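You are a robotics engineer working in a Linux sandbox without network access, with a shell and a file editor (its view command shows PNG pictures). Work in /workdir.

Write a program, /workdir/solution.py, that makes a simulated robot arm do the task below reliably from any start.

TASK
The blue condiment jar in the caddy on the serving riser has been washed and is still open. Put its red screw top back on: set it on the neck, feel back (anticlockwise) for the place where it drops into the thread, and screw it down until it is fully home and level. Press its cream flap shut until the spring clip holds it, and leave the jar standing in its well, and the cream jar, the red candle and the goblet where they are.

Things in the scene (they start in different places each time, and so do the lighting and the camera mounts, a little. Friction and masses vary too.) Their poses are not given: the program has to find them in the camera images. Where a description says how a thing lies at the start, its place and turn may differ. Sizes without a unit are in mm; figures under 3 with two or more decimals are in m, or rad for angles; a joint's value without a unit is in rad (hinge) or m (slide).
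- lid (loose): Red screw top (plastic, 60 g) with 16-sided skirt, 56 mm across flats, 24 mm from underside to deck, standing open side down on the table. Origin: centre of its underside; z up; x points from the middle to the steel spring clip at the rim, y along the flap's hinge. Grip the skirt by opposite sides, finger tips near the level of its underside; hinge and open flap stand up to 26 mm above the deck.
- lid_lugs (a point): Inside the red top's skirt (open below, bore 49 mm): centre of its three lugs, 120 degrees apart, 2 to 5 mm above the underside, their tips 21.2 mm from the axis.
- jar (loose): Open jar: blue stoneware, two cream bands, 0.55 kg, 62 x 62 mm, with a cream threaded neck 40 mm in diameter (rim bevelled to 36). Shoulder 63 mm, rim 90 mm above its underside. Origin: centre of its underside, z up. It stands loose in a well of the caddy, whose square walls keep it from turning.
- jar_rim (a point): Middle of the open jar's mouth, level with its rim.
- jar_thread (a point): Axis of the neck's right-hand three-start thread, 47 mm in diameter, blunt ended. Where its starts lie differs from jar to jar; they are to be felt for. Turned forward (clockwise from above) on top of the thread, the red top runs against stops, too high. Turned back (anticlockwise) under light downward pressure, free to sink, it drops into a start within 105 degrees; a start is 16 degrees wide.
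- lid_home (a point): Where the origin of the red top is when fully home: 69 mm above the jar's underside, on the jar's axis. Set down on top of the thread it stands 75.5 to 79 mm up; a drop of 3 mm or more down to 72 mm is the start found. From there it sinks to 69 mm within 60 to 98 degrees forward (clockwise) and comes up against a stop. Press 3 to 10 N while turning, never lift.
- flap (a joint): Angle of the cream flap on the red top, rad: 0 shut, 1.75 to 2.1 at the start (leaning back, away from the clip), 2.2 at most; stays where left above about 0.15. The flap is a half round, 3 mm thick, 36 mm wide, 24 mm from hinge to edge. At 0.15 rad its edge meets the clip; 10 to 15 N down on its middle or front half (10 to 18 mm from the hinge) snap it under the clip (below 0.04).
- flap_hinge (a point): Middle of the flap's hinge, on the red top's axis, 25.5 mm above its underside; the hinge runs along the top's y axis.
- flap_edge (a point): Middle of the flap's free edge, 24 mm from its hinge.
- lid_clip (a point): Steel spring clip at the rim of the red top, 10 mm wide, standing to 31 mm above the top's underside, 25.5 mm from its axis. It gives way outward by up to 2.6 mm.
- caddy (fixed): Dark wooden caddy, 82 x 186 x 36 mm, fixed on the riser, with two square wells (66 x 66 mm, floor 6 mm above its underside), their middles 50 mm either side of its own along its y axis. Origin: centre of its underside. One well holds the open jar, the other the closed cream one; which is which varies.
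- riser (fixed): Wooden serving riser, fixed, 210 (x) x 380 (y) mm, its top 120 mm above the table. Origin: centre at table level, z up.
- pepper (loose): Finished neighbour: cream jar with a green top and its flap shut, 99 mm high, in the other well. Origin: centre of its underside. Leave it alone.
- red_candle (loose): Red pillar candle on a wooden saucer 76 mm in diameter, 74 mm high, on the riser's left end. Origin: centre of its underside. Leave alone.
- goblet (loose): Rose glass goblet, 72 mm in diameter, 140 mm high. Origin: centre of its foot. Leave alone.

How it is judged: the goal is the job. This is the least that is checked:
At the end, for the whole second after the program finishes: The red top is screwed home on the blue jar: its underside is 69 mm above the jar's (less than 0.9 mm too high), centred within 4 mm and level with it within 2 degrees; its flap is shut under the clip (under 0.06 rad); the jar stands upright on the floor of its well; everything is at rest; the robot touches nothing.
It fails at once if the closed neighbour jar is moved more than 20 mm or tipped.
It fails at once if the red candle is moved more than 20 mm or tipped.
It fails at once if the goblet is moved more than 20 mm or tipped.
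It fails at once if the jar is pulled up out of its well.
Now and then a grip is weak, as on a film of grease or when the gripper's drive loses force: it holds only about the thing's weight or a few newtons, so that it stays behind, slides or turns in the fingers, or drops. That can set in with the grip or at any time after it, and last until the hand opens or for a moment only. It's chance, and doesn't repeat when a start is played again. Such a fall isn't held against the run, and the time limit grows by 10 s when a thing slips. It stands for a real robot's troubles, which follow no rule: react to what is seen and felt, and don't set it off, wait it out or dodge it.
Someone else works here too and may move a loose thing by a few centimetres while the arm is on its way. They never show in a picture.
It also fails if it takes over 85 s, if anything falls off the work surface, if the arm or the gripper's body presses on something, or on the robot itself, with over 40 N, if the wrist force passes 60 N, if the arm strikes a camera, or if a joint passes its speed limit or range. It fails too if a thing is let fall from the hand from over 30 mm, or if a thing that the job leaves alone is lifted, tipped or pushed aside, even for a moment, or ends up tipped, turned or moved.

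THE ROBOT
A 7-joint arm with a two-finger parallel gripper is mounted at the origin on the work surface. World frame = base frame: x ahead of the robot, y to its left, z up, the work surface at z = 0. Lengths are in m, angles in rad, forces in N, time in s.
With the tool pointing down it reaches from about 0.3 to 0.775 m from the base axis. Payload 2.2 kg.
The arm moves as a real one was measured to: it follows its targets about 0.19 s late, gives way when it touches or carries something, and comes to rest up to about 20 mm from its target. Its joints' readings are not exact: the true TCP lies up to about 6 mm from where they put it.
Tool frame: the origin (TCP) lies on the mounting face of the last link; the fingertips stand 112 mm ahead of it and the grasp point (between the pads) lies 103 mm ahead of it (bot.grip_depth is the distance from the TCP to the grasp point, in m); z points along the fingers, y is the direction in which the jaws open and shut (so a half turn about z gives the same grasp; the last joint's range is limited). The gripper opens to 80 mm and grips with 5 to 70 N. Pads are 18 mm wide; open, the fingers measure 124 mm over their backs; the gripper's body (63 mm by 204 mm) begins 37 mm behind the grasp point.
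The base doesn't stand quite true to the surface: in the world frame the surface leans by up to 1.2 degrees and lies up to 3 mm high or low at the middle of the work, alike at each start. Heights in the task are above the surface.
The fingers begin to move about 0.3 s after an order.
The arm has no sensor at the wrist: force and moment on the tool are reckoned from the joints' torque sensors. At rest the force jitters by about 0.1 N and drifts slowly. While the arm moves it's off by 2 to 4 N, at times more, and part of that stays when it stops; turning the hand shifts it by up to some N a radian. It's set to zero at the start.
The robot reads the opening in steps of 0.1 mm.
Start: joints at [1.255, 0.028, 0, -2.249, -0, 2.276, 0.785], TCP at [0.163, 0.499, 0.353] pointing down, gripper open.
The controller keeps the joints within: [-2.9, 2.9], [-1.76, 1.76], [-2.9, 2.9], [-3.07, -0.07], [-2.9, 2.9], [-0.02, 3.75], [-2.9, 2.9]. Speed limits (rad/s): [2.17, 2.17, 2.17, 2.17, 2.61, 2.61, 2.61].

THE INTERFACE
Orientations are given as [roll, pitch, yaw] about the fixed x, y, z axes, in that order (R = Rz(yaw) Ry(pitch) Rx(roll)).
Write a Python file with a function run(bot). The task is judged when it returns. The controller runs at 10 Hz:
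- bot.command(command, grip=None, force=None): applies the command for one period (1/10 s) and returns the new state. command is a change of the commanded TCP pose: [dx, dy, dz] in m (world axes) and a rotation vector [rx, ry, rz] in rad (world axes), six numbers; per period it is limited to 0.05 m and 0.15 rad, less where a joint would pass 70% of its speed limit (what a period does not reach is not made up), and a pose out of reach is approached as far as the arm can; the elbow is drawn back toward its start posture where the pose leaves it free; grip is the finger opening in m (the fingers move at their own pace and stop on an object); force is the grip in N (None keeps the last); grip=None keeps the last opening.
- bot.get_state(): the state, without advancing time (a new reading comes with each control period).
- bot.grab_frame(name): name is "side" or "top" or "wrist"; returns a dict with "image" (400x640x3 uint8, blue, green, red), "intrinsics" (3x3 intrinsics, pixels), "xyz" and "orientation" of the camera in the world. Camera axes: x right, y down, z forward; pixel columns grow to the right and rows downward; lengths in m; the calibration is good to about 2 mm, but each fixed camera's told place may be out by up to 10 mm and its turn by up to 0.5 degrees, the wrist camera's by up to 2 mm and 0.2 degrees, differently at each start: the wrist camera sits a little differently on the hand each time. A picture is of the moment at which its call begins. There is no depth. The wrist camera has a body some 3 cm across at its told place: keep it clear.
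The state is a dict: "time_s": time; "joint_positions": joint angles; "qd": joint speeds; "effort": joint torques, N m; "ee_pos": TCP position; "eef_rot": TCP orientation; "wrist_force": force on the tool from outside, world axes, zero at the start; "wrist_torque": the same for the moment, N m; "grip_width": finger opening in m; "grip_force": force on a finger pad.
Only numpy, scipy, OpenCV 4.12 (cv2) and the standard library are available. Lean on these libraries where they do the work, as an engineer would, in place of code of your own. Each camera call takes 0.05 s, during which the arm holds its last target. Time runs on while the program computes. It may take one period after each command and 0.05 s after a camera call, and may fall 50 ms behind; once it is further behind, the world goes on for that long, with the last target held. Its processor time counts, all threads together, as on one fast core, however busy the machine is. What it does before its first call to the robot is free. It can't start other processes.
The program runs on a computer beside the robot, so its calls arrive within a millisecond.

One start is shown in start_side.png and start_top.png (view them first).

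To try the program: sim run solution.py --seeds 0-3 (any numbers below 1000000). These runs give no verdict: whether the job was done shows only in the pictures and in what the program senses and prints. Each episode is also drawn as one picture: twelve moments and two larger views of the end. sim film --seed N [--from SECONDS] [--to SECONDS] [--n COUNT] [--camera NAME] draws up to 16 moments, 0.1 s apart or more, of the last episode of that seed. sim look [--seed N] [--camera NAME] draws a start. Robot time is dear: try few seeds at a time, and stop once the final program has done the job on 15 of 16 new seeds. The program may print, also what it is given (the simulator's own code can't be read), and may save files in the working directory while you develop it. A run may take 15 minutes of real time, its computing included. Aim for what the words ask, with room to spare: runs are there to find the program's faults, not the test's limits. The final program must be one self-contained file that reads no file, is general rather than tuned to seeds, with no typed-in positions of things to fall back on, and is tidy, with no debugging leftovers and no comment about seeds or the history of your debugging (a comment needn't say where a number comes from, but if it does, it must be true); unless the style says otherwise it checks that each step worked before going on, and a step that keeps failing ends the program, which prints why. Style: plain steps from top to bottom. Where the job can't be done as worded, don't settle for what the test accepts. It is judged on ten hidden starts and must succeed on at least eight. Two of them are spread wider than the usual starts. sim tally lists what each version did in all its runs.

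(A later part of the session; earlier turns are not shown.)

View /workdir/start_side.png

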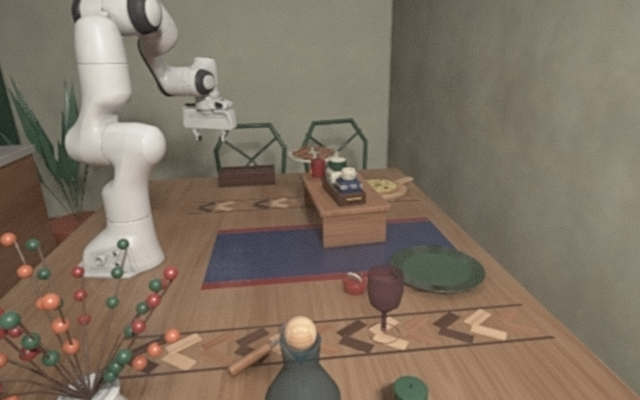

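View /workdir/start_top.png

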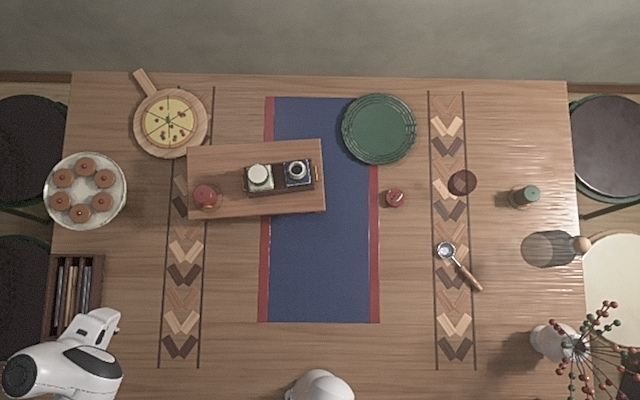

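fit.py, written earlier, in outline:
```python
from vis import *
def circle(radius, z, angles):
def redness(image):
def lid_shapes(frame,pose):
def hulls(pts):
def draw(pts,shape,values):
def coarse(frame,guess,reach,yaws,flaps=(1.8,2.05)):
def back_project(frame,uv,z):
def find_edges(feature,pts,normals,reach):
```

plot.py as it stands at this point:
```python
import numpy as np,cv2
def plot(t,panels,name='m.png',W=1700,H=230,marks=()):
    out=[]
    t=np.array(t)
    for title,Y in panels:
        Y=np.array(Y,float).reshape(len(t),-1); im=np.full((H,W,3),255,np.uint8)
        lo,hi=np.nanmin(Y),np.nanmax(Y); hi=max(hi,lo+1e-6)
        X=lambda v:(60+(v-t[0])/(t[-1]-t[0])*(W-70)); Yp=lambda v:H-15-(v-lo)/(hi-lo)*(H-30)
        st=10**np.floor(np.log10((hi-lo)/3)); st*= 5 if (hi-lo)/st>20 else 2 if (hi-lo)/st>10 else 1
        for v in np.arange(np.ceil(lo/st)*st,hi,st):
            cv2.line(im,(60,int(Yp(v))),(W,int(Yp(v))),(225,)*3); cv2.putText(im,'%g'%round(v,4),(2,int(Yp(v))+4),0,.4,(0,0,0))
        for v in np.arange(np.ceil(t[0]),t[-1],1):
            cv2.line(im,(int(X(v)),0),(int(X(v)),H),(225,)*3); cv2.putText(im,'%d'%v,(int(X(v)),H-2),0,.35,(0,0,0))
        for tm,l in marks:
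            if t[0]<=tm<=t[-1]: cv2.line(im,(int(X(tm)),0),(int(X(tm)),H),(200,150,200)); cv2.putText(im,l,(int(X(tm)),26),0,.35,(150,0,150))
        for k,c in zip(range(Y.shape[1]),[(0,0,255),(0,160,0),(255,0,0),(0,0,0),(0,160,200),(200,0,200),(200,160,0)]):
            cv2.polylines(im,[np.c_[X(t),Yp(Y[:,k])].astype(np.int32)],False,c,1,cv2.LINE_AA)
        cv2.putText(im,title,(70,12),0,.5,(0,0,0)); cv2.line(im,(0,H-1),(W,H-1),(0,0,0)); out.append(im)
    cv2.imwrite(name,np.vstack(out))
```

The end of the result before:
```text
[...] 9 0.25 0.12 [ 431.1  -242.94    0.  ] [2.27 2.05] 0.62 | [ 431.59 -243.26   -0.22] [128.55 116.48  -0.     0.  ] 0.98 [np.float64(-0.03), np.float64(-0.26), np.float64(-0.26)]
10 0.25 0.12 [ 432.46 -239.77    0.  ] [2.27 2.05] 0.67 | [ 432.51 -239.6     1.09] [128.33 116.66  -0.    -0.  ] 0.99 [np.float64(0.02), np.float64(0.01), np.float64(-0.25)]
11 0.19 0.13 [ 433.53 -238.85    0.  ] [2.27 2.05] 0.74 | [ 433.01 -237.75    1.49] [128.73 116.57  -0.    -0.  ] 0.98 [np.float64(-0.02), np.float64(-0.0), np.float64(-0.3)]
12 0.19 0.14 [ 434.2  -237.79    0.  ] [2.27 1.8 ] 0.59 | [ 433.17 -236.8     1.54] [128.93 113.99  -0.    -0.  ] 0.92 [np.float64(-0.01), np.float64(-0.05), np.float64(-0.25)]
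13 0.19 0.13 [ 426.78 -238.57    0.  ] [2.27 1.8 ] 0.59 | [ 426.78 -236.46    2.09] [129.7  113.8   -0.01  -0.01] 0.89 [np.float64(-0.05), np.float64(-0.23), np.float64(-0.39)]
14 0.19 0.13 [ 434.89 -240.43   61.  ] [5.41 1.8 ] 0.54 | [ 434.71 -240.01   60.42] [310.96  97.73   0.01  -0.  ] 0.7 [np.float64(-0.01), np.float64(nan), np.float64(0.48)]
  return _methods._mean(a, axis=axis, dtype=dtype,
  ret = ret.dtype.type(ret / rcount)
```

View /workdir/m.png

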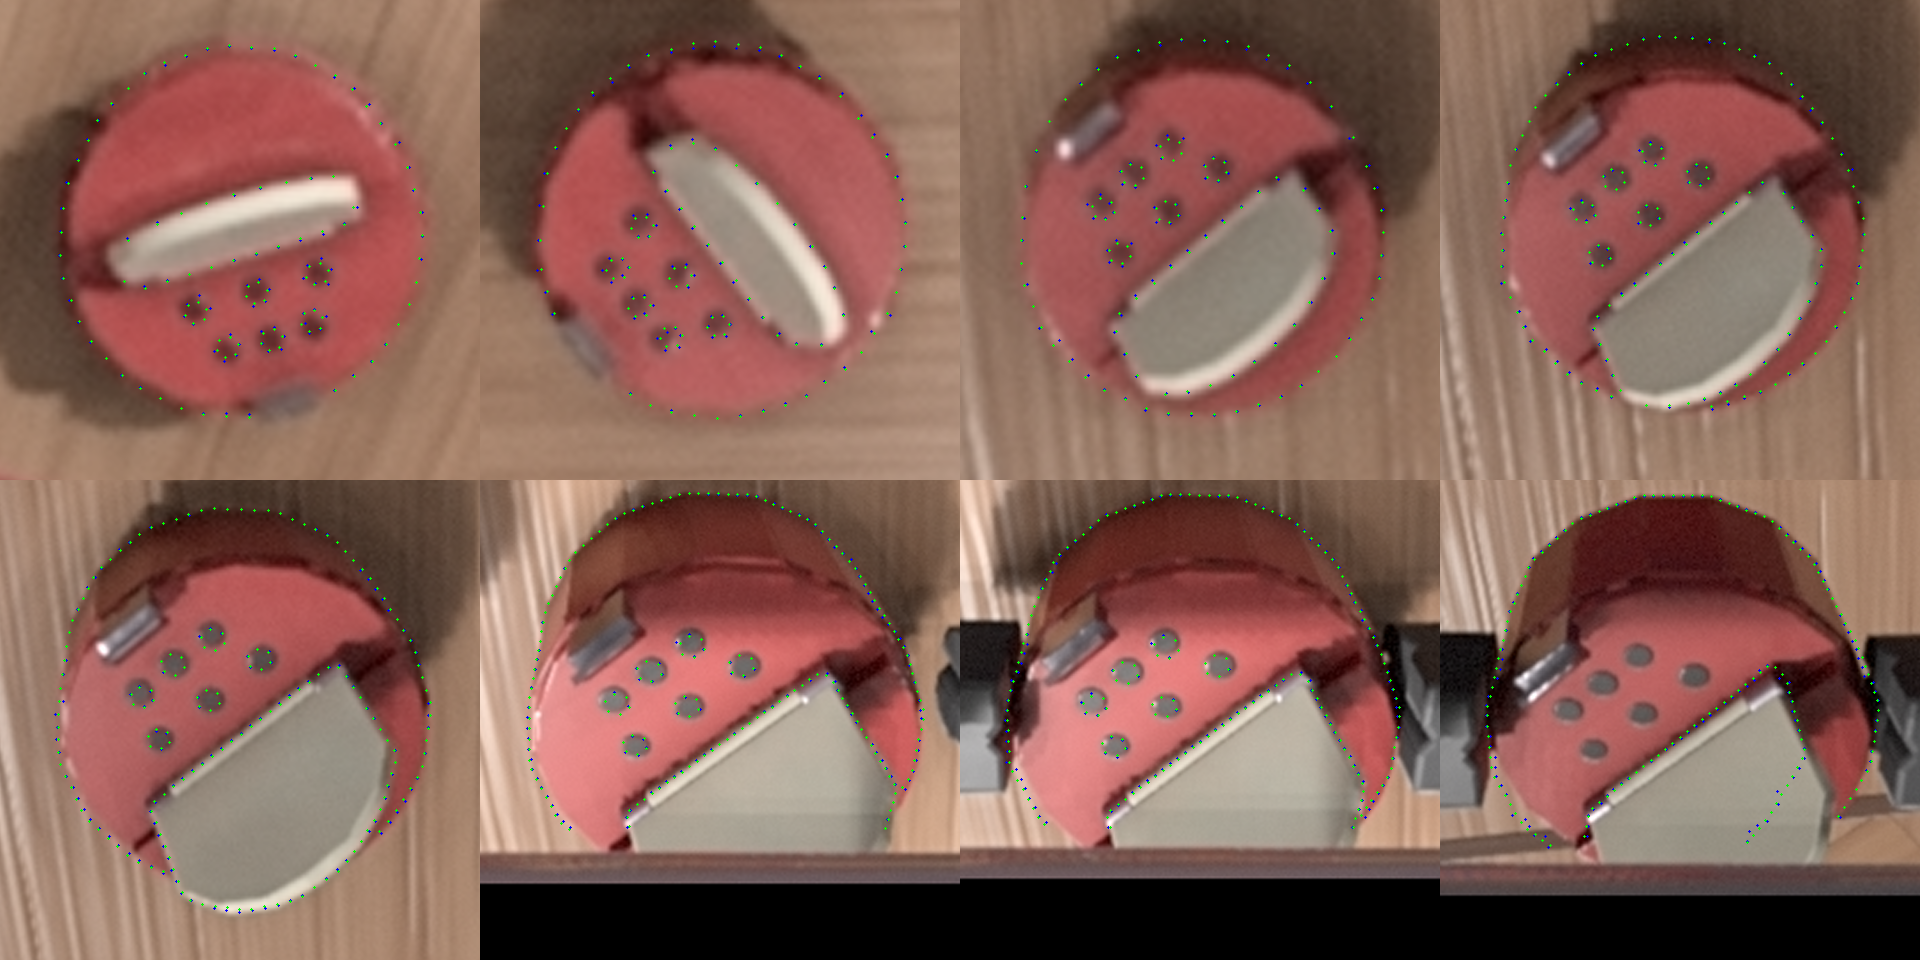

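```bash
cd /workdir; cat >> p5.py <<'E'
def corr(f,v):
    Rt=Rotation.from_euler('xyz',f['st']['eef_rot']); E=Rotation.from_rotvec([v[2],v[3],0]); p=f['st']['ee_pos']
    return dict(f,xyz=p+E.apply(f['xyz']+Rt.apply([v[0],v[1],0])-p),orientation=(E*Rotation.from_euler('xyz',f['orientation'])).as_euler('xyz'))
def res(v):
    out=[]
    for f,tgt,n in data:
        f2=corr(f,v[3:7]); P=model(f2,v[:3],v[9:])[0]; P=v[:3]+Rotation.from_rotvec([v[7],v[8],0]).apply(P-v[:3])
        out.append(((project(f2,P)-tgt)*n).sum(1))
    return np.concatenate(out)
r=optimize.least_squares(res,np.r_[x,np.zeros(6),g],loss='soft_l1',x_scale=.001); print(r.x[:5]*1e3,np.degrees(r.x[5:9]),r.x[9:]*1e3); print(np.median(r.fun.reshape(7,4,-1),axis=2))
C=np.linalg.inv(r.jac.T@r.jac)*.5**2; sd=np.sqrt(np.diag(C)); print(sd[:5]*1e3,np.degrees(sd[5:9]),sd[9:]*1e3)
from fit import *
P=[]
for i in range(7,13):
    p,q=refine(w[i],coarse(w[i],np.array([.43,-.24,0]),.02,[2.25])[0],np.array([.02,.02,.02,.5,.5,.001,.001])); P.append(p[:3]+[0,0,.02])
U=[project(w[i],p) for i,p in zip(range(7,13),P)]
r=optimize.least_squares(lambda v:np.concatenate([project(corr(w[i],v[3:]),v[:3])-u for i,u in zip(range(7,13),U)]),np.r_[P[-1],0,0,0,0],x_scale=.001)
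print(r.x[:5]*1e3,np.degrees(r.x[5:]),r.fun)
for i in range(7,13):
    f=corr(w[i],r.x[3:]);p,q=refine(f,np.r_[r.x[:3]-[0,0,.02],2.25,2.03,0,0],np.array([.02,.02,.02,.5,.5,.1,.1])); print(p[:3]*1e3,np.degrees(p[3:]))
E
python3 p5.py | tail -17
```

```text
 [ 0.84 -0.14  0.08 -0.37]]
[482.92 265.69 220.9   -3.31  -1.  ] [1.96 1.32 2.   0.32] [ 15.72 -21.97  19.05 -19.66]
[[-0.47  0.29 -1.35 -0.53]
 [-0.16  0.09 -1.51 -0.3 ]
 [-0.02  0.16 -0.3  -0.26]
 [ 0.07  0.12  0.42 -0.05]
 [ 0.27 -0.17  0.16  0.03]
 [ 0.38 -0.15  0.36 -0.32]
 [ 0.34 -0.2   0.43 -0.17]]
[0.15 0.15 0.36 0.15 0.03] [0.05 0.05 0.1  0.1 ] [0.06 0.3  0.11 0.36]
[ 432.2  -231.15   26.11   -3.66   -1.01] [ 2.9  -0.39] [ 0.37 -0.02 -0.46 -0.29  0.33  0.24 -0.13  0.14 -0.31 -0.07  0.21  0.  ]
[ 431.87 -227.8    -0.6 ] [128.89 112.79   5.6   -0.1 ]
[ 429.38 -231.61    0.43] [130.63 112.89  -0.71   5.88]
[ 432.04 -232.42   -0.72] [128.62 118.52   0.43   0.6 ]
[ 432.48 -232.54    1.03] [128.22 117.48   1.58   0.12]
[ 433.06 -232.86    1.49] [128.69 117.4    2.54  -0.94]
[ 432.79 -233.92    1.73] [128.91 114.22   2.25  -0.63]
```

```bash
cd /workdir; cat > p9.py <<'E'
from fit import *
import pickle,time,itertools
np.set_printoptions(precision=2,suppress=True,linewidth=200)
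log,fr=pickle.load(open('d/e1.pkl','rb'))
w=[f for f in fr if f['cam']=='wrist']
def corr(f,v):
    Rt=Rotation.from_euler('xyz',f['st']['eef_rot']); E=Rotation.from_rotvec([v[2],v[3],0]); p=f['st']['ee_pos']
    return dict(f,xyz=p+E.apply(f['xyz']+Rt.apply([v[0],v[1],0])-p),orientation=(E*Rotation.from_euler('xyz',f['orientation'])).as_euler('xyz'))
def matches(fa,fb,z,c,h,v0):
    A,B=(Plan(corr(f,v0),z,c,h,.001) for f in (fa,fb))
    a,b=(cv2.GaussianBlur(p.light,(0,0),1)-cv2.GaussianBlur(p.light,(0,0),6) for p in (A,B))
    out=[]
    for x,y in cv2.goodFeaturesToTrack(a,400,.003,10,blockSize=15)[:,0].astype(int):
        if min(x,y)<25 or max(x,y)>len(a)-26: continue
        sc=cv2.matchTemplate(b[y-22:y+23,x-22:x+23],a[y-12:y+13,x-12:x+13],cv2.TM_CCOEFF_NORMED)
        _,m,_,(i,j)=cv2.minMaxLoc(sc)
        if m<.85 or min(i,j)<1 or max(i,j)>19: continue
        sub=lambda s:.5*(s[0]-s[2])/(s[0]-2*s[1]+s[2])
        d=np.array([j-10+sub(sc[j-1:j+2,i]),i-10+sub(sc[j,i-1:i+2])])*.001
        ua=project(corr(fa,v0),[*A.xy[y,x],z]); ub=project(corr(fb,v0),[*(A.xy[y,x]+d),z])
        if all(10<u[0]<630 and 10<u[1]<275 or (240<u[0]<450 and 10<u[1]<370) for u in (ua,ub)): out.append((ua,ub))
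    return np.array(out)
def onplane(f,uv,c,z,s):
    ray=np.c_[uv,np.ones(len(uv))]@np.linalg.inv(f['intrinsics']).T@cam_rot(f).T
    n=Rotation.from_rotvec([*s,0]).apply([0,0,1]); return f['xyz']+ray*(((np.r_[c,z]-f['xyz'])@n)/(ray@n))[:,None]
for ids,z,c,h,v0 in (((7,8,9,10,11),0.001,(.43,-.23),.25,[-.003,-.001,.045,-.007]),((0,1,2,4,6),.124,(.487,.26),.22,[-.003,-.001,.034,.023])):
    M=[(i,j,matches(w[i],w[j],z,c,h,v0)) for i,j in itertools.combinations(ids,2)]
    M=[m for m in M if len(m[2])]; print([(i,j,len(m)) for i,j,m in M])
    def res(v): return np.concatenate([(onplane(corr(w[i],v),m[:,0],c,v[4],v[5:])-onplane(corr(w[j],v),m[:,1],c,v[4],v[5:]))[:,:2].ravel()*1e3 for i,j,m in M])
    r=optimize.least_squares(res,np.r_[v0,z,0,0],loss='cauchy',f_scale=.4,x_scale=.001)
    print(r.x[:2]*1e3,'E',np.degrees(r.x[2:4]),'z',r.x[4]*1e3,'plane',np.degrees(r.x[5:]),np.percentile(abs(r.fun),[25,50,75]))
E
python3 p9.py
```

```text
[(7, 8, 47), (7, 9, 48), (7, 10, 41), (7, 11, 13), (8, 9, 83), (8, 10, 43), (8, 11, 14), (9, 10, 61), (9, 11, 22), (10, 11, 27)]
[-2.7  -1.11] E [ 2.42 -0.79] z 1.37125001393424 plane [ 1.85 -0.08] [0.12 0.3  0.6 ]
[(0, 1, 124), (0, 2, 56), (0, 4, 14), (0, 6, 7), (1, 2, 58), (1, 4, 16), (1, 6, 7), (2, 4, 19), (2, 6, 10), (4, 6, 8)]
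[-7.67 -0.66] E [1.42 1.78] z 146.15027093690298 plane [-1.18  1.71] [0.28 0.65 1.63]
```

```bash
cd /workdir; cat > part_vision.py <<'E'
"""Screw the red top onto the blue jar and press its flap shut.

Lengths are in m, angles in rad and forces in N. A pose of the top is the array
[x, y, z, yaw, flap angle, tilt about x, tilt about y], with x, y, z the centre of its underside.
"""
import cv2
import numpy as np
from scipy import ndimage, optimize
from scipy.spatial.transform import Rotation

MM, DEG = 1e-3, np.pi / 180
UP = np.array([0.0, 0.0, 1.0])

RISER_HALF, RISER_TOP = np.array([105, 190]) * MM, 120 * MM
RIM = 90 * MM                              # above the jar's underside
RIM_LEVEL = RISER_TOP + 6 * MM + RIM       # above the table
DECK, HINGE = 24 * MM, 25.5 * MM           # above the top's underside
FINGER_LENGTH = 112 * MM


class Failure(Exception):
    """A step cannot be done; the message says why."""


def turn2(angle):
    return np.array([[np.cos(angle), -np.sin(angle)], [np.sin(angle), np.cos(angle)]])


def wrap(angle):
    return (angle + np.pi) % (2 * np.pi) - np.pi


def circle(radius, z, angles):
    return np.c_[radius * np.cos(angles), radius * np.sin(angles), np.full(len(angles), z)]


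def tilt(xy):
    return Rotation.from_rotvec([xy[0], xy[1], 0])


# ---------------------------------------------------------------- pictures

class View:
    """A picture and the pose of the camera that took it."""

    def __init__(self, frame, xyz=None, rot=None):
        self.image, self.matrix = frame["image"], np.asarray(frame["intrinsics"])
        self.xyz = np.asarray(frame["xyz"]) if xyz is None else xyz
        self.rot = (Rotation.from_euler("xyz", frame["orientation"]) if rot is None else rot).as_matrix()

    def project(self, points):
        uvw = (points - self.xyz) @ self.rot @ self.matrix.T
        return uvw[..., :2] / uvw[..., 2:]

    def at_height(self, pixel, z):
        ray = self.rot @ np.linalg.solve(self.matrix, [*pixel, 1])
        return self.xyz + ray * (z - self.xyz[2]) / ray[2]

    def sample(self, image, xy, z):
        uv = self.project(np.dstack([xy, np.full(xy.shape[:2], z)]))
        return cv2.remap(image, uv.astype(np.float32), None, cv2.INTER_LINEAR, borderMode=cv2.BORDER_REPLICATE)


class Plan:
    """The overhead picture redrawn to scale, for things at height z within the arm's reach."""
    CELL = 3 * MM

    def __init__(self, view, z):
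        self.view, self.z = view, z
        self.xy = np.dstack(np.mgrid[0.2:0.85:self.CELL, -0.66:0.6:self.CELL])
        colour = cv2.GaussianBlur(view.sample(view.image, self.xy, z).astype(np.float32), (0, 0), 0.8)
        b, g, r = cv2.split(np.log(colour + 4))
        self.light, self.red, self.blue = g, r - g, b - g

    def mean(self, image, inner, outer):
        """Mean of the image over a ring round each cell."""
        n = int(outer / self.CELL) + 1
        radius = np.hypot(*np.mgrid[-n:n + 1, -n:n + 1]) * self.CELL
        kernel = ((radius >= inner) & (radius <= outer)).astype(np.float32)
        return cv2.filter2D(image, -1, kernel / kernel.sum())

    def morph(self, image, operation, diameter):
        n = round(diameter / self.CELL) | 1
        return cv2.morphologyEx(image, operation, cv2.getStructuringElement(cv2.MORPH_ELLIPSE, (n, n)))

    def distance(self, point):
        """Distance of each cell from where a point in space shows in this plan."""
        shown = self.view.at_height(self.view.project(point), self.z)
        return np.linalg.norm(self.xy - shown[:2], axis=2)

    def best(self, score, allowed):
        score = np.where(allowed, score, -np.inf)
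        cell = np.unravel_index(score.argmax(), score.shape)
        return np.r_[self.xy[cell], self.z], score[cell]


def find_jars(view):
    """The open jar (a cream ring round a dark mouth) and its neighbour (a cream disc)."""
    plan = Plan(view, RIM_LEVEL)
    darker = np.maximum(plan.mean(plan.light, 0, 11 * MM), plan.mean(plan.light, 27 * MM, 32 * MM))
    jar, score = plan.best(plan.mean(plan.light, 16 * MM, 22 * MM) - darker, plan.mean(plan.red, 0, 30 * MM) < 0.15)
    if score < 0.25:
        raise Failure("the open jar is not to be seen")
    cream = plan.mean(plan.light - 2 * np.abs(plan.red), 0, 22 * MM) - 0.3 * plan.mean(plan.light, 26 * MM, 50 * MM)
    return jar, plan.best(cream, np.abs(plan.distance(jar) - 100 * MM) < 12 * MM)[0]


def find_riser(view, jar, neighbour):
    """Centre and yaw of the rectangle round the caddy that has the strongest edges."""
    along = (jar - neighbour)[:2] * np.sign(jar[1] - neighbour[1])
    caddy_yaw = np.arctan2(-along[0], along[1])
    middle = (jar + neighbour)[:2] / 2 + turn2(caddy_yaw) @ [0, 60 * MM]
    b, g, r = cv2.split(cv2.GaussianBlur(np.log(view.image.astype(np.float32) + 4), (0, 0), 0.7))
    colour = np.dstack([g, 3 * (r - g), 3 * (b - g)])
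    nx, ny = np.round(RISER_HALF / Plan.CELL).astype(int)
    grid = np.dstack(np.mgrid[-nx - 15:nx + 16, -ny - 17:ny + 18]) * Plan.CELL
    fits = []
    for yaw in caddy_yaw + np.arange(-15, 15.1, 1.5) * DEG:
        xy = middle + grid @ turn2(yaw).T
        patch = view.sample(colour, xy, RISER_TOP)
        ex, ey = (np.minimum(np.linalg.norm(np.gradient(patch, axis=k), axis=2), 0.08) for k in (0, 1))
        sides = cv2.blur(ex - ey / 2, (2 * ny + 1, 1))[:, ny:-ny]
        ends = cv2.blur(ey - ex / 2, (1, 2 * nx + 1))[nx:-nx]
        score = sides[:-2 * nx] + sides[2 * nx:] + ends[:, :-2 * ny] + ends[:, 2 * ny:]
        i, j = np.unravel_index(score.argmax(), score.shape)
        fits.append((score[i, j], xy[i + nx, j + ny], yaw))
    return max(fits, key=lambda fit: fit[0])[1:]


def find_candle(view, riser):
    plan = Plan(view, RISER_TOP + 65 * MM)
    x, y = np.moveaxis((plan.xy - riser[0]) @ turn2(riser[1]), 2, 0)
    left_end = (np.abs(x) < RISER_HALF[0]) & (y > RISER_HALF[1] / 3) & (y < RISER_HALF[1] + 10 * MM)
    return plan.best(plan.mean(np.minimum(plan.red, 0.6), 0, 24 * MM), left_end)[0]


def find_lid(view, candle):
    """The top: a red disc, wider than the runner's stripes, with a streak in it."""
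    plan = Plan(view, DECK)
    filled = plan.morph(plan.red, cv2.MORPH_CLOSE, 27 * MM)
    body = plan.morph(filled, cv2.MORPH_OPEN, 45 * MM)
    score = (plan.mean(body, 0, 24 * MM) - plan.mean(np.maximum(body, 0.28), 36 * MM, 45 * MM)
             + plan.mean(filled - plan.red, 0, 18 * MM).clip(0, 0.1))
    lid, score = plan.best(score, plan.distance(candle) > 60 * MM)
    if score < 0.05:
        raise Failure("the red top is not to be seen")
    return lid - DECK * UP


def find_goblet(view, others):
    """The goblet: a dark rose disc that is none of the other things."""
    plan = Plan(view, 110 * MM)
    rose = np.minimum(plan.red + 1.5 * plan.blue, plan.red - 0.1).clip(-0.1, 0.25)
    rose = plan.morph(rose, cv2.MORPH_OPEN, 45 * MM)
    score = plan.mean(rose, 0, 33 * MM) - plan.mean(rose, 42 * MM, 55 * MM)
    score += 0.1 * (plan.mean(plan.light, 42 * MM, 55 * MM) - plan.mean(plan.light, 0, 33 * MM)).clip(-1, 0.5)
    return plan.best(score, np.all([plan.distance(other) > 50 * MM for other in others], axis=0))[0]


def find_tableware(view):
    """Outline points of the green and the steel things on the table: (low ones, tall ones)."""
    plan = Plan(view, 15 * MM)
    green = (plan.red < -0.1) & (plan.blue < 0.05)
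    steel = (np.abs(plan.red) < 0.07) & (plan.blue > -0.03) & (plan.blue < 0.15)
    low, tall = [np.empty((0, 2))], [np.empty((0, 2))]
    for mask in (green, steel):
        mask = plan.morph(mask.astype(np.uint8), cv2.MORPH_OPEN, 15 * MM)
        for contour in cv2.findContours(mask, cv2.RETR_EXTERNAL, cv2.CHAIN_APPROX_NONE)[0]:
            points = plan.xy[contour[:, 0, 1], contour[:, 0, 0]]
            if mask is green and np.ptp(points, axis=0).max() < 130 * MM:
                tall += [points, view.xyz[:2] + (points - view.xyz[:2]) * (1 - 0.1 / view.xyz[2])]
            else:
                low.append(points)
    return np.vstack(low), np.vstack(tall)


# ---------------------------------------------------------------- models fitted to wrist pictures

LAST_ROW = 376    # below it the wrist camera sees the hand's own body


def find_edges(feature, points, normals, reach):
    """Where the feature rises fastest along each normal, within `reach` pixels, and how fast."""
    steps = np.arange(-reach, reach + 0.1, 0.25)
    lines = (points[:, None] + steps[:, None] * normals[:, None]).astype(np.float32)
    slope = 4 * ndimage.gaussian_filter1d(cv2.remap(feature, lines, None, cv2.INTER_LINEAR), 3, order=1, mode="nearest")
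    best = (slope * np.exp(-0.5 * (steps / reach) ** 2)).argmax(axis=1)
    return points + normals * steps[best, None], slope[np.arange(len(best)), best]


def outside(outline, points, margin):
    hull = cv2.convexHull(outline.astype(np.float32))
    return np.array([cv2.pointPolygonTest(hull, tuple(point), True) < -margin for point in points])


# Arcs of the neck: radius, height above the rim, middle (0 faces the camera), half span, +1 if lighter outward.
NECK_ARCS = [(15.8 * MM, 0, 0, 1.0, 1), (15.8 * MM, -22 * MM, np.pi, 0.9, 1),
             (19 * MM, -0.5 * MM, np.pi, 1.0, -1), (23.5 * MM, -20 * MM, 0, 1.2, -1)]


def neck_edges(view, rim, search, cover=None):
    """Match the neck's arcs to the picture: (points from the rim's centre, pixels, normals)."""
    facing = np.arctan2(*(view.xyz - rim)[1::-1])
    points, lighter = (np.vstack([circle(radius + sign * step, z, facing + middle + np.linspace(-span, span, 25))
                                  for radius, z, middle, span, sign in NECK_ARCS]) for step in (0, MM))
    pixels = view.project(rim + points)
    normals = view.project(rim + lighter) - pixels
    normals /= np.linalg.norm(normals, axis=1, keepdims=True)
    if cover is not None:
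        seen = outside(cover, pixels, 5)
        points, pixels, normals = points[seen], pixels[seen], normals[seen]
    if len(points) < 20:
        raise Failure("the jar's neck is hidden")
    light = view.image[..., 1].astype(np.float32)
    smooth = cv2.GaussianBlur(light, (0, 0), 1.5)
    gradient = np.dstack(np.gradient(smooth)[::-1])
    shifts = np.dstack(np.mgrid[-search:search + 1, -search:search + 1]).reshape(-1, 2)
    slopes = cv2.remap(gradient, (pixels + shifts[:, None]).astype(np.float32), None, cv2.INTER_LINEAR)
    pixels = pixels + shifts[(slopes * normals).sum(axis=2).clip(-10, 10).sum(axis=1).argmax()]
    return points, find_edges(light, pixels, normals, 4)[0], normals


def neck_errors(view, rim, edges):
    points, pixels, normals = edges
    return ((view.project(rim + points) - pixels) * normals).sum(axis=1)


def locate_rim(view, guess, search, cover=None):
    """The rim's centre at the height of the guess, and the share of edge points that agree."""
    rim = guess.copy()
    for reach in (search, 2):
        edges = neck_edges(view, rim, reach, cover)
        fit = optimize.least_squares(lambda xy: neck_errors(view, np.r_[xy, rim[2]], edges), rim[:2],
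                                     loss="soft_l1", x_scale=MM)
        rim[:2] = fit.x
    return rim, np.mean(np.abs(fit.fun) < 2)


# The top as convex parts, in its own frame: skirt, six shaker holes, flap, clip.
SKIRT = np.vstack([circle(28 * MM / np.cos(np.pi / 16), z, (np.arange(16) + 0.5) * np.pi / 8) for z in (0, DECK)])
HOLES = np.vstack([circle(2 * MM, DECK, np.arange(6) * np.pi / 3) + [x * MM, y * MM, 0]
                   for x, y in [(8, -10), (8, 0), (8, 10), (15, -7), (16, 0), (15, 7)]])
FLAP = np.array([(x, side * y, z) for x, y in [(0, 18), (15.9, 18), (21, 11.5), (24, 4)]
                 for side in (-1, 1) for z in (-1.5, 1.5)]) * MM
CLIP = np.array([(x, y, z) for x in (23, 27) for y in (-5, 5) for z in (24, 31)]) * MM
PARTS = np.split(np.arange(92), np.cumsum([32, 6, 6, 6, 6, 6, 6, 16]))
SKIRT_PART, FLAP_PART, CLIP_PART = 0, 7, 8


def lid_rotation(pose):
    return tilt(pose[5:]) * Rotation.from_rotvec(pose[3] * UP)


def lid_pixels(view, pose):
    flap = Rotation.from_rotvec([0, -pose[4], 0]).apply(FLAP) + HINGE * UP
    return view.project(lid_rotation(pose).apply(np.vstack([SKIRT, HOLES, flap, CLIP])) + pose[:3])


def outlines(pixels):
    return [part[cv2.convexHull(pixels[part].astype(np.float32), returnPoints=False)[:, 0]] for part in PARTS]


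def redness(view):
    """Positive on the top, about zero on wood in light or shade, negative on cream, grey and blue."""
    return view.image[..., 2] - np.float32(1.35) * view.image[..., 1]


def search_lid(view, poses, reach):
    """Slide each pose's drawing over the picture by up to `reach`; the best pose and its score."""
    deck = poses[0][:3] + DECK * UP
    centre, per_metre = view.project(deck), view.matrix[0, 0] / np.linalg.norm(deck - view.xyz)
    zoom = min(1.0, 1200 / per_metre)
    half, slide = int(55 * MM * per_metre * zoom), int(reach * per_metre * zoom) + 1
    red = np.tanh((redness(view) - 12) / 15)
    red[LAST_ROW:] = 0
    patch = cv2.warpAffine(cv2.GaussianBlur(red, (0, 0), 0.5 / zoom), np.c_[zoom * np.eye(2), half + slide - zoom * centre],
                           (2 * (half + slide) + 1,) * 2)
    matches = []
    for pose in poses:
        pixels = (lid_pixels(view, pose) - centre) * zoom + half
        parts = np.zeros((2 * half + 1,) * 2, np.uint8)
        for outline, label in zip(outlines(pixels), [1] + [2] * 6 + [3, 3]):
            cv2.fillConvexPoly(parts, np.round(pixels[outline] * 16).astype(np.int32), label, shift=4)
        parts[(cv2.dilate(parts, np.ones((7, 7))) > 0) & (parts == 0)] = 4
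        template = np.float32([0, 1, -4, -1.5, -0.7])[parts]
        _, score, _, at = cv2.minMaxLoc(cv2.matchTemplate(patch, template / np.abs(template).sum(), cv2.TM_CCORR))
        place = view.at_height(centre + (np.array(at) - slide) / zoom, deck[2])
        matches.append((np.r_[place[:2], pose[2:]], score))
    return sorted(matches, key=lambda match: -match[1])


def fit_lid(view, guess, spread):
    """Fit the top's outlines to the picture; the pose and the share of edge points that agree."""
    red, pose = redness(view), guess
    for reach in (7, 4, 2.5):
        pixels = lid_pixels(view, pose)
        hulls = outlines(pixels)
        samples = [(part, a, b, (k + 0.5) / n) for part, hull in enumerate(hulls[:CLIP_PART])
                   for a, b in zip(hull, np.roll(hull, -1))
                   for n in [round(np.linalg.norm(pixels[a] - pixels[b]) / 4 + 0.2)] for k in range(n)]
        part, a, b, share = map(np.array, zip(*samples))

        def on_edges(corners):
            return corners[a] + (corners[b] - corners[a]) * share[:, None]

        def errors(trial):
            return ((on_edges(lid_pixels(view, trial)) - found) * normals).sum(axis=1)

        points = on_edges(pixels)
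        normals = (pixels[b] - pixels[a]) @ turn2(np.pi / 2)
        normals *= (np.where(part == SKIRT_PART, -1, 1) / np.linalg.norm(normals, axis=1))[:, None]
        seen = ((points[:, 1] < LAST_ROW) & outside(pixels[hulls[CLIP_PART]], points, 2)
                & ((part == FLAP_PART) | outside(pixels[hulls[FLAP_PART]], points, 2)))
        if seen.sum() < 20:
            return pose, 0.0
        found, slope = find_edges(red, points, normals, reach)
        weight = seen * (slope / 8).clip(0, 1)
        pose = optimize.least_squares(lambda trial: np.r_[errors(trial) * weight, (trial - guess) / spread], pose,
                                      loss="cauchy", f_scale=0.6, x_scale=[MM] * 3 + [0.03] * 4, max_nfev=5).x
    return pose, np.mean(((np.abs(errors(pose)) < 1.2) & (weight > 0.2))[seen])


E
cat > part_arm.py <<'E'
# ---------------------------------------------------------------- the arm

OPEN, GRIP_FORCE = 80 * MM, 40


def hand_rotation(yaw, pitch=0.0):
    return Rotation.from_euler("xyz", [np.pi, pitch, yaw])


def azimuth(point):
    return np.arctan2(point[1], point[0])


def mid_yaw(point):
    """The hand's yaw over a point with the last joint in the middle of its range."""
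    return azimuth(point) + np.pi / 4


class Calibration:
    """Corrects the arm's readings so that z is square to the table.

    values: sideways drift per height (x, y), tilt of the hand (x, y) over `origin`,
    shift of the wrist camera on the hand (x, y).
    """

    def __init__(self, origin, values=np.zeros(6)):
        self.origin, self.drift, self.hand_tilt, self.camera_shift = origin, *np.reshape(values, (3, 2))

    def lean(self, position):
        """The hand's tilt: the wrist's part of it swings round with the arm, the table's part does not."""
        table = np.array([-self.drift[1], self.drift[0]])
        return tilt(turn2(azimuth(position) - azimuth(self.origin)) @ (self.hand_tilt + table) - table)

    def offset(self, position):
        return np.r_[self.drift * (position[2] - self.origin[2]), 0]

    def true_pose(self, state):
        position = np.asarray(state["ee_pos"])
        return position - self.offset(position), self.lean(position) * Rotation.from_euler("xyz", state["eef_rot"])

    def as_read(self, position, rot):
        position = position + self.offset(position)
        return position, self.lean(position).inv() * rot

    def view(self, frame, state):
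        to_hand = Rotation.from_euler("xyz", state["eef_rot"]).inv()
        mount = to_hand.apply(np.subtract(frame["xyz"], state["ee_pos"])) + [*self.camera_shift, 0]
        position, rot = self.true_pose(state)
        return View(frame, position + rot.apply(mount), rot * to_hand * Rotation.from_euler("xyz", frame["orientation"]))


class Arm:
    """Moves the point between the fingertips. A goal is [x, y, z, yaw, pitch].

    Joint friction stops the arm short of its target, so the remaining error is summed into a trim.
    """

    def __init__(self, bot):
        self.bot, self.state = bot, bot.get_state()
        self.sent = np.array(self.state["ee_pos"]), Rotation.from_euler("xyz", self.state["eef_rot"])
        self.trim = np.zeros(6)
        self.goal = np.array([0, 0, 0, self.state["eef_rot"][2], 0])
        self.calibrate(Calibration(self.sent[0]))

    def calibrate(self, calibration):
        self.calibration = calibration
        self.read()
        self.goal = np.r_[self.tip, self.yaw, 0]
        self.expected = self.goal.copy()
        position, rot = calibration.as_read(self.tip + FINGER_LENGTH * UP, hand_rotation(self.yaw))
        self.trim = np.r_[self.sent[0] - position, (self.sent[1] * rot.inv()).as_rotvec()]

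    def read(self):
        position, self.rot = self.calibration.true_pose(self.state)
        self.tip = position + self.rot.apply(FINGER_LENGTH * UP)
        self.yaw = self.goal[3] + wrap(azimuth(self.rot.apply([1, 0, 0])) - self.goal[3])
        self.width, self.push = self.state["grip_width"], self.state["wrist_force"][2]

    def error(self, goal):
        """How far the wrist is from where the goal puts it: shift and rotation vector."""
        rot = hand_rotation(*goal[3:])
        shift = goal[:3] - self.tip + self.rot.apply(FINGER_LENGTH * UP) - rot.apply(FINGER_LENGTH * UP)
        return np.r_[shift, (rot * self.rot.inv()).as_rotvec()]

    def step(self, goal, gain=0.3, grip=None):
        """One control period towards the goal."""
        limit = np.repeat([4 * MM, 1.5 * DEG], 3)
        self.trim += gain * self.error(self.expected).clip(-limit, limit)
        self.trim = self.trim.clip(-5 * limit, 5 * limit)
        self.expected += 0.4 * (self.goal - self.expected) + 0.35 * (goal - self.goal)
        self.goal = np.array(goal)
        rot = hand_rotation(*goal[3:])
        position, rot = self.calibration.as_read(goal[:3] - rot.apply(FINGER_LENGTH * UP), rot)
        position, rot = position + self.trim[:3], Rotation.from_rotvec(self.trim[3:]) * rot
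        change = np.r_[position - self.sent[0], (rot * self.sent[1].inv()).as_rotvec()]
        self.state = self.bot.command(change, grip, GRIP_FORCE)
        self.sent = position, rot
        self.read()

    def path(self, tip, yaw=None, pitch=0.0, speed=0.35):
        """Move along a straight line, yielding after each period."""
        start = self.goal
        change = np.r_[tip, start[3] if yaw is None else yaw, pitch] - start
        periods = int(15 * np.hypot(np.linalg.norm(change[:3]) / speed, np.linalg.norm(change[3:]) / 1.35)) + 2
        for share in np.arange(1, periods + 1) / periods:
            goal = start + change * share ** 2 * (3 - 2 * share)
            gain = np.full(6, 0.3 if np.linalg.norm((goal - self.expected)[:3]) < 20 * MM else 0.0)
            gain[5] *= abs(goal[3] - self.expected[3]) < 2 * DEG
            self.step(goal, gain)
            yield

    def move(self, *target, **options):
        for _ in self.path(*target, **options):
            pass

    def settle(self, tolerance=0.7 * MM):
        """Hold the goal until the fingertips rest on it, for 2 s at most."""
        for _ in range(20):
            before, turned = self.tip, self.yaw
            self.step(self.goal)
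            error = max(np.linalg.norm(self.tip - self.goal[:3]), 0.1 * np.linalg.norm(self.error(self.goal)[3:]))
            if error < tolerance and np.linalg.norm(self.tip - before) < 0.6 * MM and abs(self.yaw - turned) < 0.4 * DEG:
                return

    def fingers(self, width):
        """Order an opening and wait until the fingers stand still."""
        for period in range(25):
            before = self.width
            self.step(self.goal, 0.0, width)
            if period >= 5 and abs(self.width - before) < 0.3 * MM:
                return

    def look(self):
        return self.calibration.view(self.bot.grab_frame("wrist"), self.state)


E
cat > part_steps.py <<'E'
LOOK_HEIGHT = 50 * MM
def calibrate_on_jar(arm, guess):
    yaws = mid_yaw(guess) + np.array([1.8, 1.8, 0, -1.8, -1.8])
    high = np.interp(np.hypot(*guess[:2]), [0.70, 0.78], [120 * MM, 80 * MM])
    rim, shots = guess, []
    for yaw, height in zip(yaws, [high, LOOK_HEIGHT, LOOK_HEIGHT, LOOK_HEIGHT, high]):
        arm.move(rim + height * UP, yaw)
        arm.settle(8 * MM)
        frame = arm.bot.grab_frame("wrist")
        view = arm.calibration.view(frame, arm.state)
        seen, agree = locate_rim(view, rim, 45)
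        print('rim',seen*1e3,agree)
        shots.append((frame, arm.state, neck_edges(view, seen, 2)))
        if len(shots) == 1: rim = seen
    origin = rim + FINGER_LENGTH * UP
    def errors(x):
        calibration = Calibration(origin, x[3:])
        return np.concatenate([neck_errors(calibration.view(frame, state), x[:3], edges) for frame, state, edges in shots])
    fit = optimize.least_squares(errors, np.r_[rim, np.zeros(6)], loss="soft_l1", f_scale=0.5, x_scale=[MM] * 3 + [0.01] * 4 + [MM] * 2)
    print('calib',fit.x[:3]*1e3,fit.x[3:7]/DEG,fit.x[7:]*1e3,np.mean(abs(fit.fun)<1.5))
    arm.calibrate(Calibration(origin, fit.x[3:]))
    return fit.x[:3]

LEVEL=np.array([.02,.02,.02,.5,.5,.001,.001])
def run(bot):
    np.set_printoptions(precision=2,suppress=True,linewidth=200)
    arm=Arm(bot); mark=getattr(bot,'mark',lambda *a:0); bot.arm=arm
    top=View(bot.grab_frame('top'))
    jar,nb=find_jars(top); riser=find_riser(top,jar,nb); candle=find_candle(top,riser); lid=find_lid(top,candle)
    rim=calibrate_on_jar(arm,jar)
    mark('tolid')
    arm.move([*lid[:2],.29],-1.0); arm.move(lid+.16*UP); arm.settle(8*MM)
    v=arm.look(); pose,sc=search_lid(v,[np.r_[lid,y,f,0,0] for y in np.arange(36)*10*DEG for f in (1.8,2.05)],.06)[0]
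    pose,q=fit_lid(v,pose,LEVEL); print('lid',pose[:3]*1e3,pose[3:]/DEG,sc,q)
    yaw=mid_yaw(pose)+wrap(pose[3]-mid_yaw(pose)); 
    if abs(yaw-mid_yaw(pose))>2.5: yaw-=np.sign(yaw-mid_yaw(pose))*np.pi/4
    for h in (.065,.008):
        arm.move(pose[:3]+h*UP,yaw,speed=.15); arm.settle()
        pose,q=fit_lid(arm.look(),pose,LEVEL); print('lid',pose[:3]*1e3,pose[3:]/DEG,q,arm.tip*1e3)
    mark('close'); arm.fingers(0)
    FREE=np.array([.02,.02,.02,.5,.5,.05,.05])
    def held(pose,tag):
        pose,q=fit_lid(arm.look(),pose,FREE); rel=arm.rot.inv().apply(pose[:3]-arm.tip); ry=pose[3]-arm.yaw
        print(tag,round(arm.state['time_s'],1),'rel',rel*1e3,ry/DEG,pose[4:]/DEG,q,'w',arm.width,'h',(pose[2]-rim[2]+RIM)*1e3); return pose,rel,ry
    pose,rel,ry=held(pose,'grip')
    pred=lambda:np.r_[arm.tip+arm.rot.apply(rel),arm.yaw+ry,pose[4],0,0]
    arm.move([*arm.goal[:2],.275]); y0=mid_yaw(rim)
    arm.move(rim+LOOK_HEIGHT*UP,y0); arm.settle(); mark('over')
    pose,rel,ry=held(pred(),'over')
    v=arm.look(); rim2,ag=locate_rim(v,rim,10,lid_pixels(v,pose)); print('rim2',(rim2-rim)*1e3,ag); rim=rim2
    off=lambda y:hand_rotation(y).apply(rel)
    arm.move(rim+.005*UP-off(y0),speed=.08); arm.settle(.5*MM); mark('down')
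    f0=np.mean([(arm.step(arm.goal),arm.push)[1] for _ in range(3)])
    g=arm.goal.copy(); G=np.array([.2,.2,0,.2,.2,0])
    def press(y,F=6):
        g[2]-=np.clip((F-(arm.push-f0))*.25*MM,-1.5*MM,1.5*MM); g[:2]=(rim-off(y))[:2]; g[3]=y; arm.expected[2]=arm.tip[2]; arm.step(g,G)
    n=0
    for i in range(50):
        press(y0); n=n+1 if arm.push-f0>4 else 0
        if n>=4: break
    held(pred(),'touch'); mark('back'); y=y0; zmax=arm.tip[2]
    for i in range(45):
        y+=3*DEG; press(y); zmax=max(zmax,arm.tip[2])
        if y-arm.yaw>14*DEG: break
    mark('hold')
    y=arm.yaw
    for i in range(6): press(y)
    held(pred(),'drop'); mark('fwd')
    for i in range(45):
        y-=3*DEG; press(y)
        if y-arm.yaw<-16*DEG: break
    y=arm.yaw; mark('stop')
    for i in range(4): press(y)
    pose,rel,ry=held(pred(),'home')
    for i in range(6): press(y,0)
    arm.fingers(OPEN); mark('open')
    arm.trim[2]+=arm.goal[2]-arm.tip[2]; arm.goal[2]=arm.expected[2]=arm.tip[2]
    arm.move(pose[:3]+.062*UP,speed=.15)
    ly=pose[3]; yaw=mid_yaw(rim)+wrap(ly-mid_yaw(rim)); s=1
    if abs(yaw-mid_yaw(rim))>2.5: yaw-=np.sign(yaw-mid_yaw(rim))*np.pi; s=-1
    arm.move(pose[:3]+.062*UP,yaw); arm.settle(2*MM)
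    pose,q=fit_lid(arm.look(),pose,LEVEL); print('lid',pose[:3]*1e3,pose[3:]/DEG,q,'h',(pose[2]-rim[2]+RIM)*1e3,s)
    arm.fingers(0); mark('flap')
    at=lambda x,z:pose[:3]+lid_rotation(pose).apply([x*MM,0,z*MM]); P=s*8*DEG
    arm.move(at(-32,62),pitch=P,speed=.15); arm.move(at(-32,38),pitch=P,speed=.1); arm.settle(2*MM); arm.look()
    arm.move(at(8,38),pitch=P,speed=.05); arm.settle(); arm.look(); mark('press')
    f0=arm.push; g=arm.goal.copy()
    for i in range(50):
        g[2]-=1*MM; arm.step(g,G)
        if arm.push-f0>22: break
    for i in range(4): arm.step(g,G)
    arm.look(); print('pressed',(arm.tip-pose[:3])*1e3); mark('up')
    arm.move(at(8,45),pitch=P,speed=.1); arm.step(arm.goal,grip=OPEN); arm.move(at(0,50),speed=.1); arm.settle(3*MM); arm.fingers(OPEN)
    v=arm.look()
    for a in (0,.15):
        p,q=fit_lid(v,np.r_[pose[:4],a,0,0],LEVEL); print('end',p[:3]*1e3,p[3:]/DEG,q)
E
cat > wrap.py <<'E'


_run = run
class _Bot:
    def __init__(s, bot): s.b=bot; s.log=[]; s.frames=[]; s.marks=[]; s.grip_depth=bot.grip_depth; s.arm=None; s.st=bot.get_state()
    def get_state(s): return s.b.get_state()
    def mark(s,t): s.marks.append((s.st['time_s'],t))
    def command(s,c,g=None,f=None):
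        s.st=s.b.command(c,g,f); a=s.arm
        if a is not None:
            p,r=a.calibration.true_pose(s.st)
            s.log.append(dict(s.st,goal=a.goal.copy(),exp=a.expected.copy(),trim=a.trim.copy(),tip=p+r.apply(FINGER_LENGTH*UP),rot=r.as_rotvec(),c=np.array(c)))
        return s.st
    def grab_frame(s,n):
        f=s.b.grab_frame(n); c=s.arm.calibration if s.arm else None
        s.frames.append(dict(f,st=s.st,cam=n,cal=None if c is None else (c.origin,np.r_[c.drift,c.hand_tilt,c.camera_shift]))); return f
_init=Arm.__init__
def _i(s,bot): _init(s,bot); bot.arm=s
Arm.__init__=_i
def run(bot):
    import pickle,time,traceback
    np.set_printoptions(precision=2,suppress=True,linewidth=200)
    b=_Bot(bot)
    try: _run(b)
    finally:
        name='d/r_%d.pkl'%(int(abs(b.frames[0]['xyz'][0])*1e7)%100000); print('log',name)
        pickle.dump((b.log,b.frames,b.marks),open(name,'wb'))
E
cat > show.py <<'E'
import sys,pickle,numpy as np,cv2
from plot import plot
from scipy.spatial.transform import Rotation as R
log,fr,marks=pickle.load(open(sys.argv[1],'rb'))
t0,t1=map(float,sys.argv[2:4]) if len(sys.argv)>2 else (0,999)
log=[l for l in log if t0<=l['time_s']<=t1]
G=lambda k:np.array([l[k] for l in log])
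t=G('time_s');goal=G('goal');Rm=R.from_rotvec(G('rot'));Rd=R.from_euler('xyz',np.c_[np.full(len(t),np.pi),goal[:,4],goal[:,3]])
xa=Rm.apply([1,0,0]);yaw=np.unwrap(np.arctan2(xa[:,1],xa[:,0]));za=Rm.apply([0,0,1])-Rd.apply([0,0,1])
z=G('tip')[:,2]*1e3
plot(t,[('tip-exp',np.clip((G('tip')-G('exp')[:,:3])*1e3,-6,6)),('trim',G('trim')[:,:3]*1e3),('z',np.clip(z,z.min(),z.min()+(25 if t1<999 else 999))),('tilt',np.degrees(za[:,:2])),('yaw',np.degrees(yaw)),('lag',np.degrees((goal[:,3]-yaw+np.pi)%(2*np.pi)-np.pi)),('F',G('wrist_force')),('M',G('wrist_torque')),('w',np.clip(G('grip_width')*1e3,53,59)),('gf',G('grip_force'))],H=165,marks=marks)
w=[cv2.putText(f['image'][:,120:520].copy(),'%.1f'%f['st']['time_s'],(5,25),0,.8,(0,255,0),2) for f in fr if f['cam']=='wrist' and t0<=f['st']['time_s']<=t1][:20]
w+=[np.zeros((400,400,3),np.uint8)]*(-len(w)%5)
if w: cv2.imwrite('m2.png',np.vstack([np.hstack(w[i:i+5]) for i in range(0,len(w),5)]))
E
cat part_vision.py part_arm.py part_steps.py wrap.py > dev.py; sim run dev.py --seeds 5
```

```text
seed 5: ran (67.0 s)
  peaks (forces smoothed over 0.04 s; joint_speed as a share of its limit): {'wrist_N': 20.19, 'joint_speed': 0.53}
  printed:
    rim [487.15 259.08 216.  ] 0.95
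    rim [485.73 261.53 216.  ] 0.93
    rim [488.25 260.89 216.  ] 0.94
    rim [486.8  258.53 216.  ] 0.93
    rim [489.22 255.84 216.  ] 0.94
    calib [483.48 262.2  219.74] [ 0.59 -1.73  0.19  0.91] [-2.72 -1.08] 0.94
    lid [ 436.07 -241.68   -4.81] [128.97 116.54   0.     0.  ] 0.6330053806304932 0.9457364341085271
    lid [ 436.63 -243.76   -1.82] [129.42 110.58   0.01  -0.01] 0.6629834254143646 [ 436.64 -241.76   60.31]
    lid [ 436.61 -245.52   -0.42] [128.76  99.62   0.02  -0.02] 0.8461538461538461 [ 437.86 -244.58    4.73]
    grip 25.1 rel [-0.44 -0.59  4.67] -1.3541292755003929 [86.42  0.26  0.22] 0.8190045248868778 w 0.05575 h -129.84054354782288
    over 31.1 rel [-0.33  0.04  4.12] -0.9655688957137483 [68.8  -0.14 -1.24] 0.8394495412844036 w 0.05575 h 135.0017313985703
    rim2 [0.02 0.3  0.  ] 1.0
    touch 36.6 rel [-0.66 -0.07  4.33] -1.135932816145243 [68.6  -0.16 -0.78] 0.8823529411764706 w 0.05575 h 78.51126514296305
    drop 41.8 rel [-1.09  0.36  3.86] -4.604663439390967 [68.61  1.03  1.74] 0.9174311926605505 w 0.055875 h 73.96693794108883
    home 46.7 rel [-1.5  -0.24  3.59] -2.8146876280228867 [68.13  0.24 -0.4 ] 0.8186046511627907 w 0.05575 h 70.05078495426257
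    lid [483.98 262.36 200.3 ] [80.05 71.19  0.23 -0.41] 0.8134715025906736 h 70.5608624257651 1
    pressed [ 0.68  7.88 29.23]
    end [484.37 263.2  200.36] [80.39  3.05  0.   -0.  ] 0.8511904761904762
    end [484.35 263.22 200.34] [80.2   3.19  0.   -0.  ] 0.8452380952380952
    log d/r_63914.pkl
seed 5 drawn, picture: /workdir/pics/film_3_5.png
1 run
```

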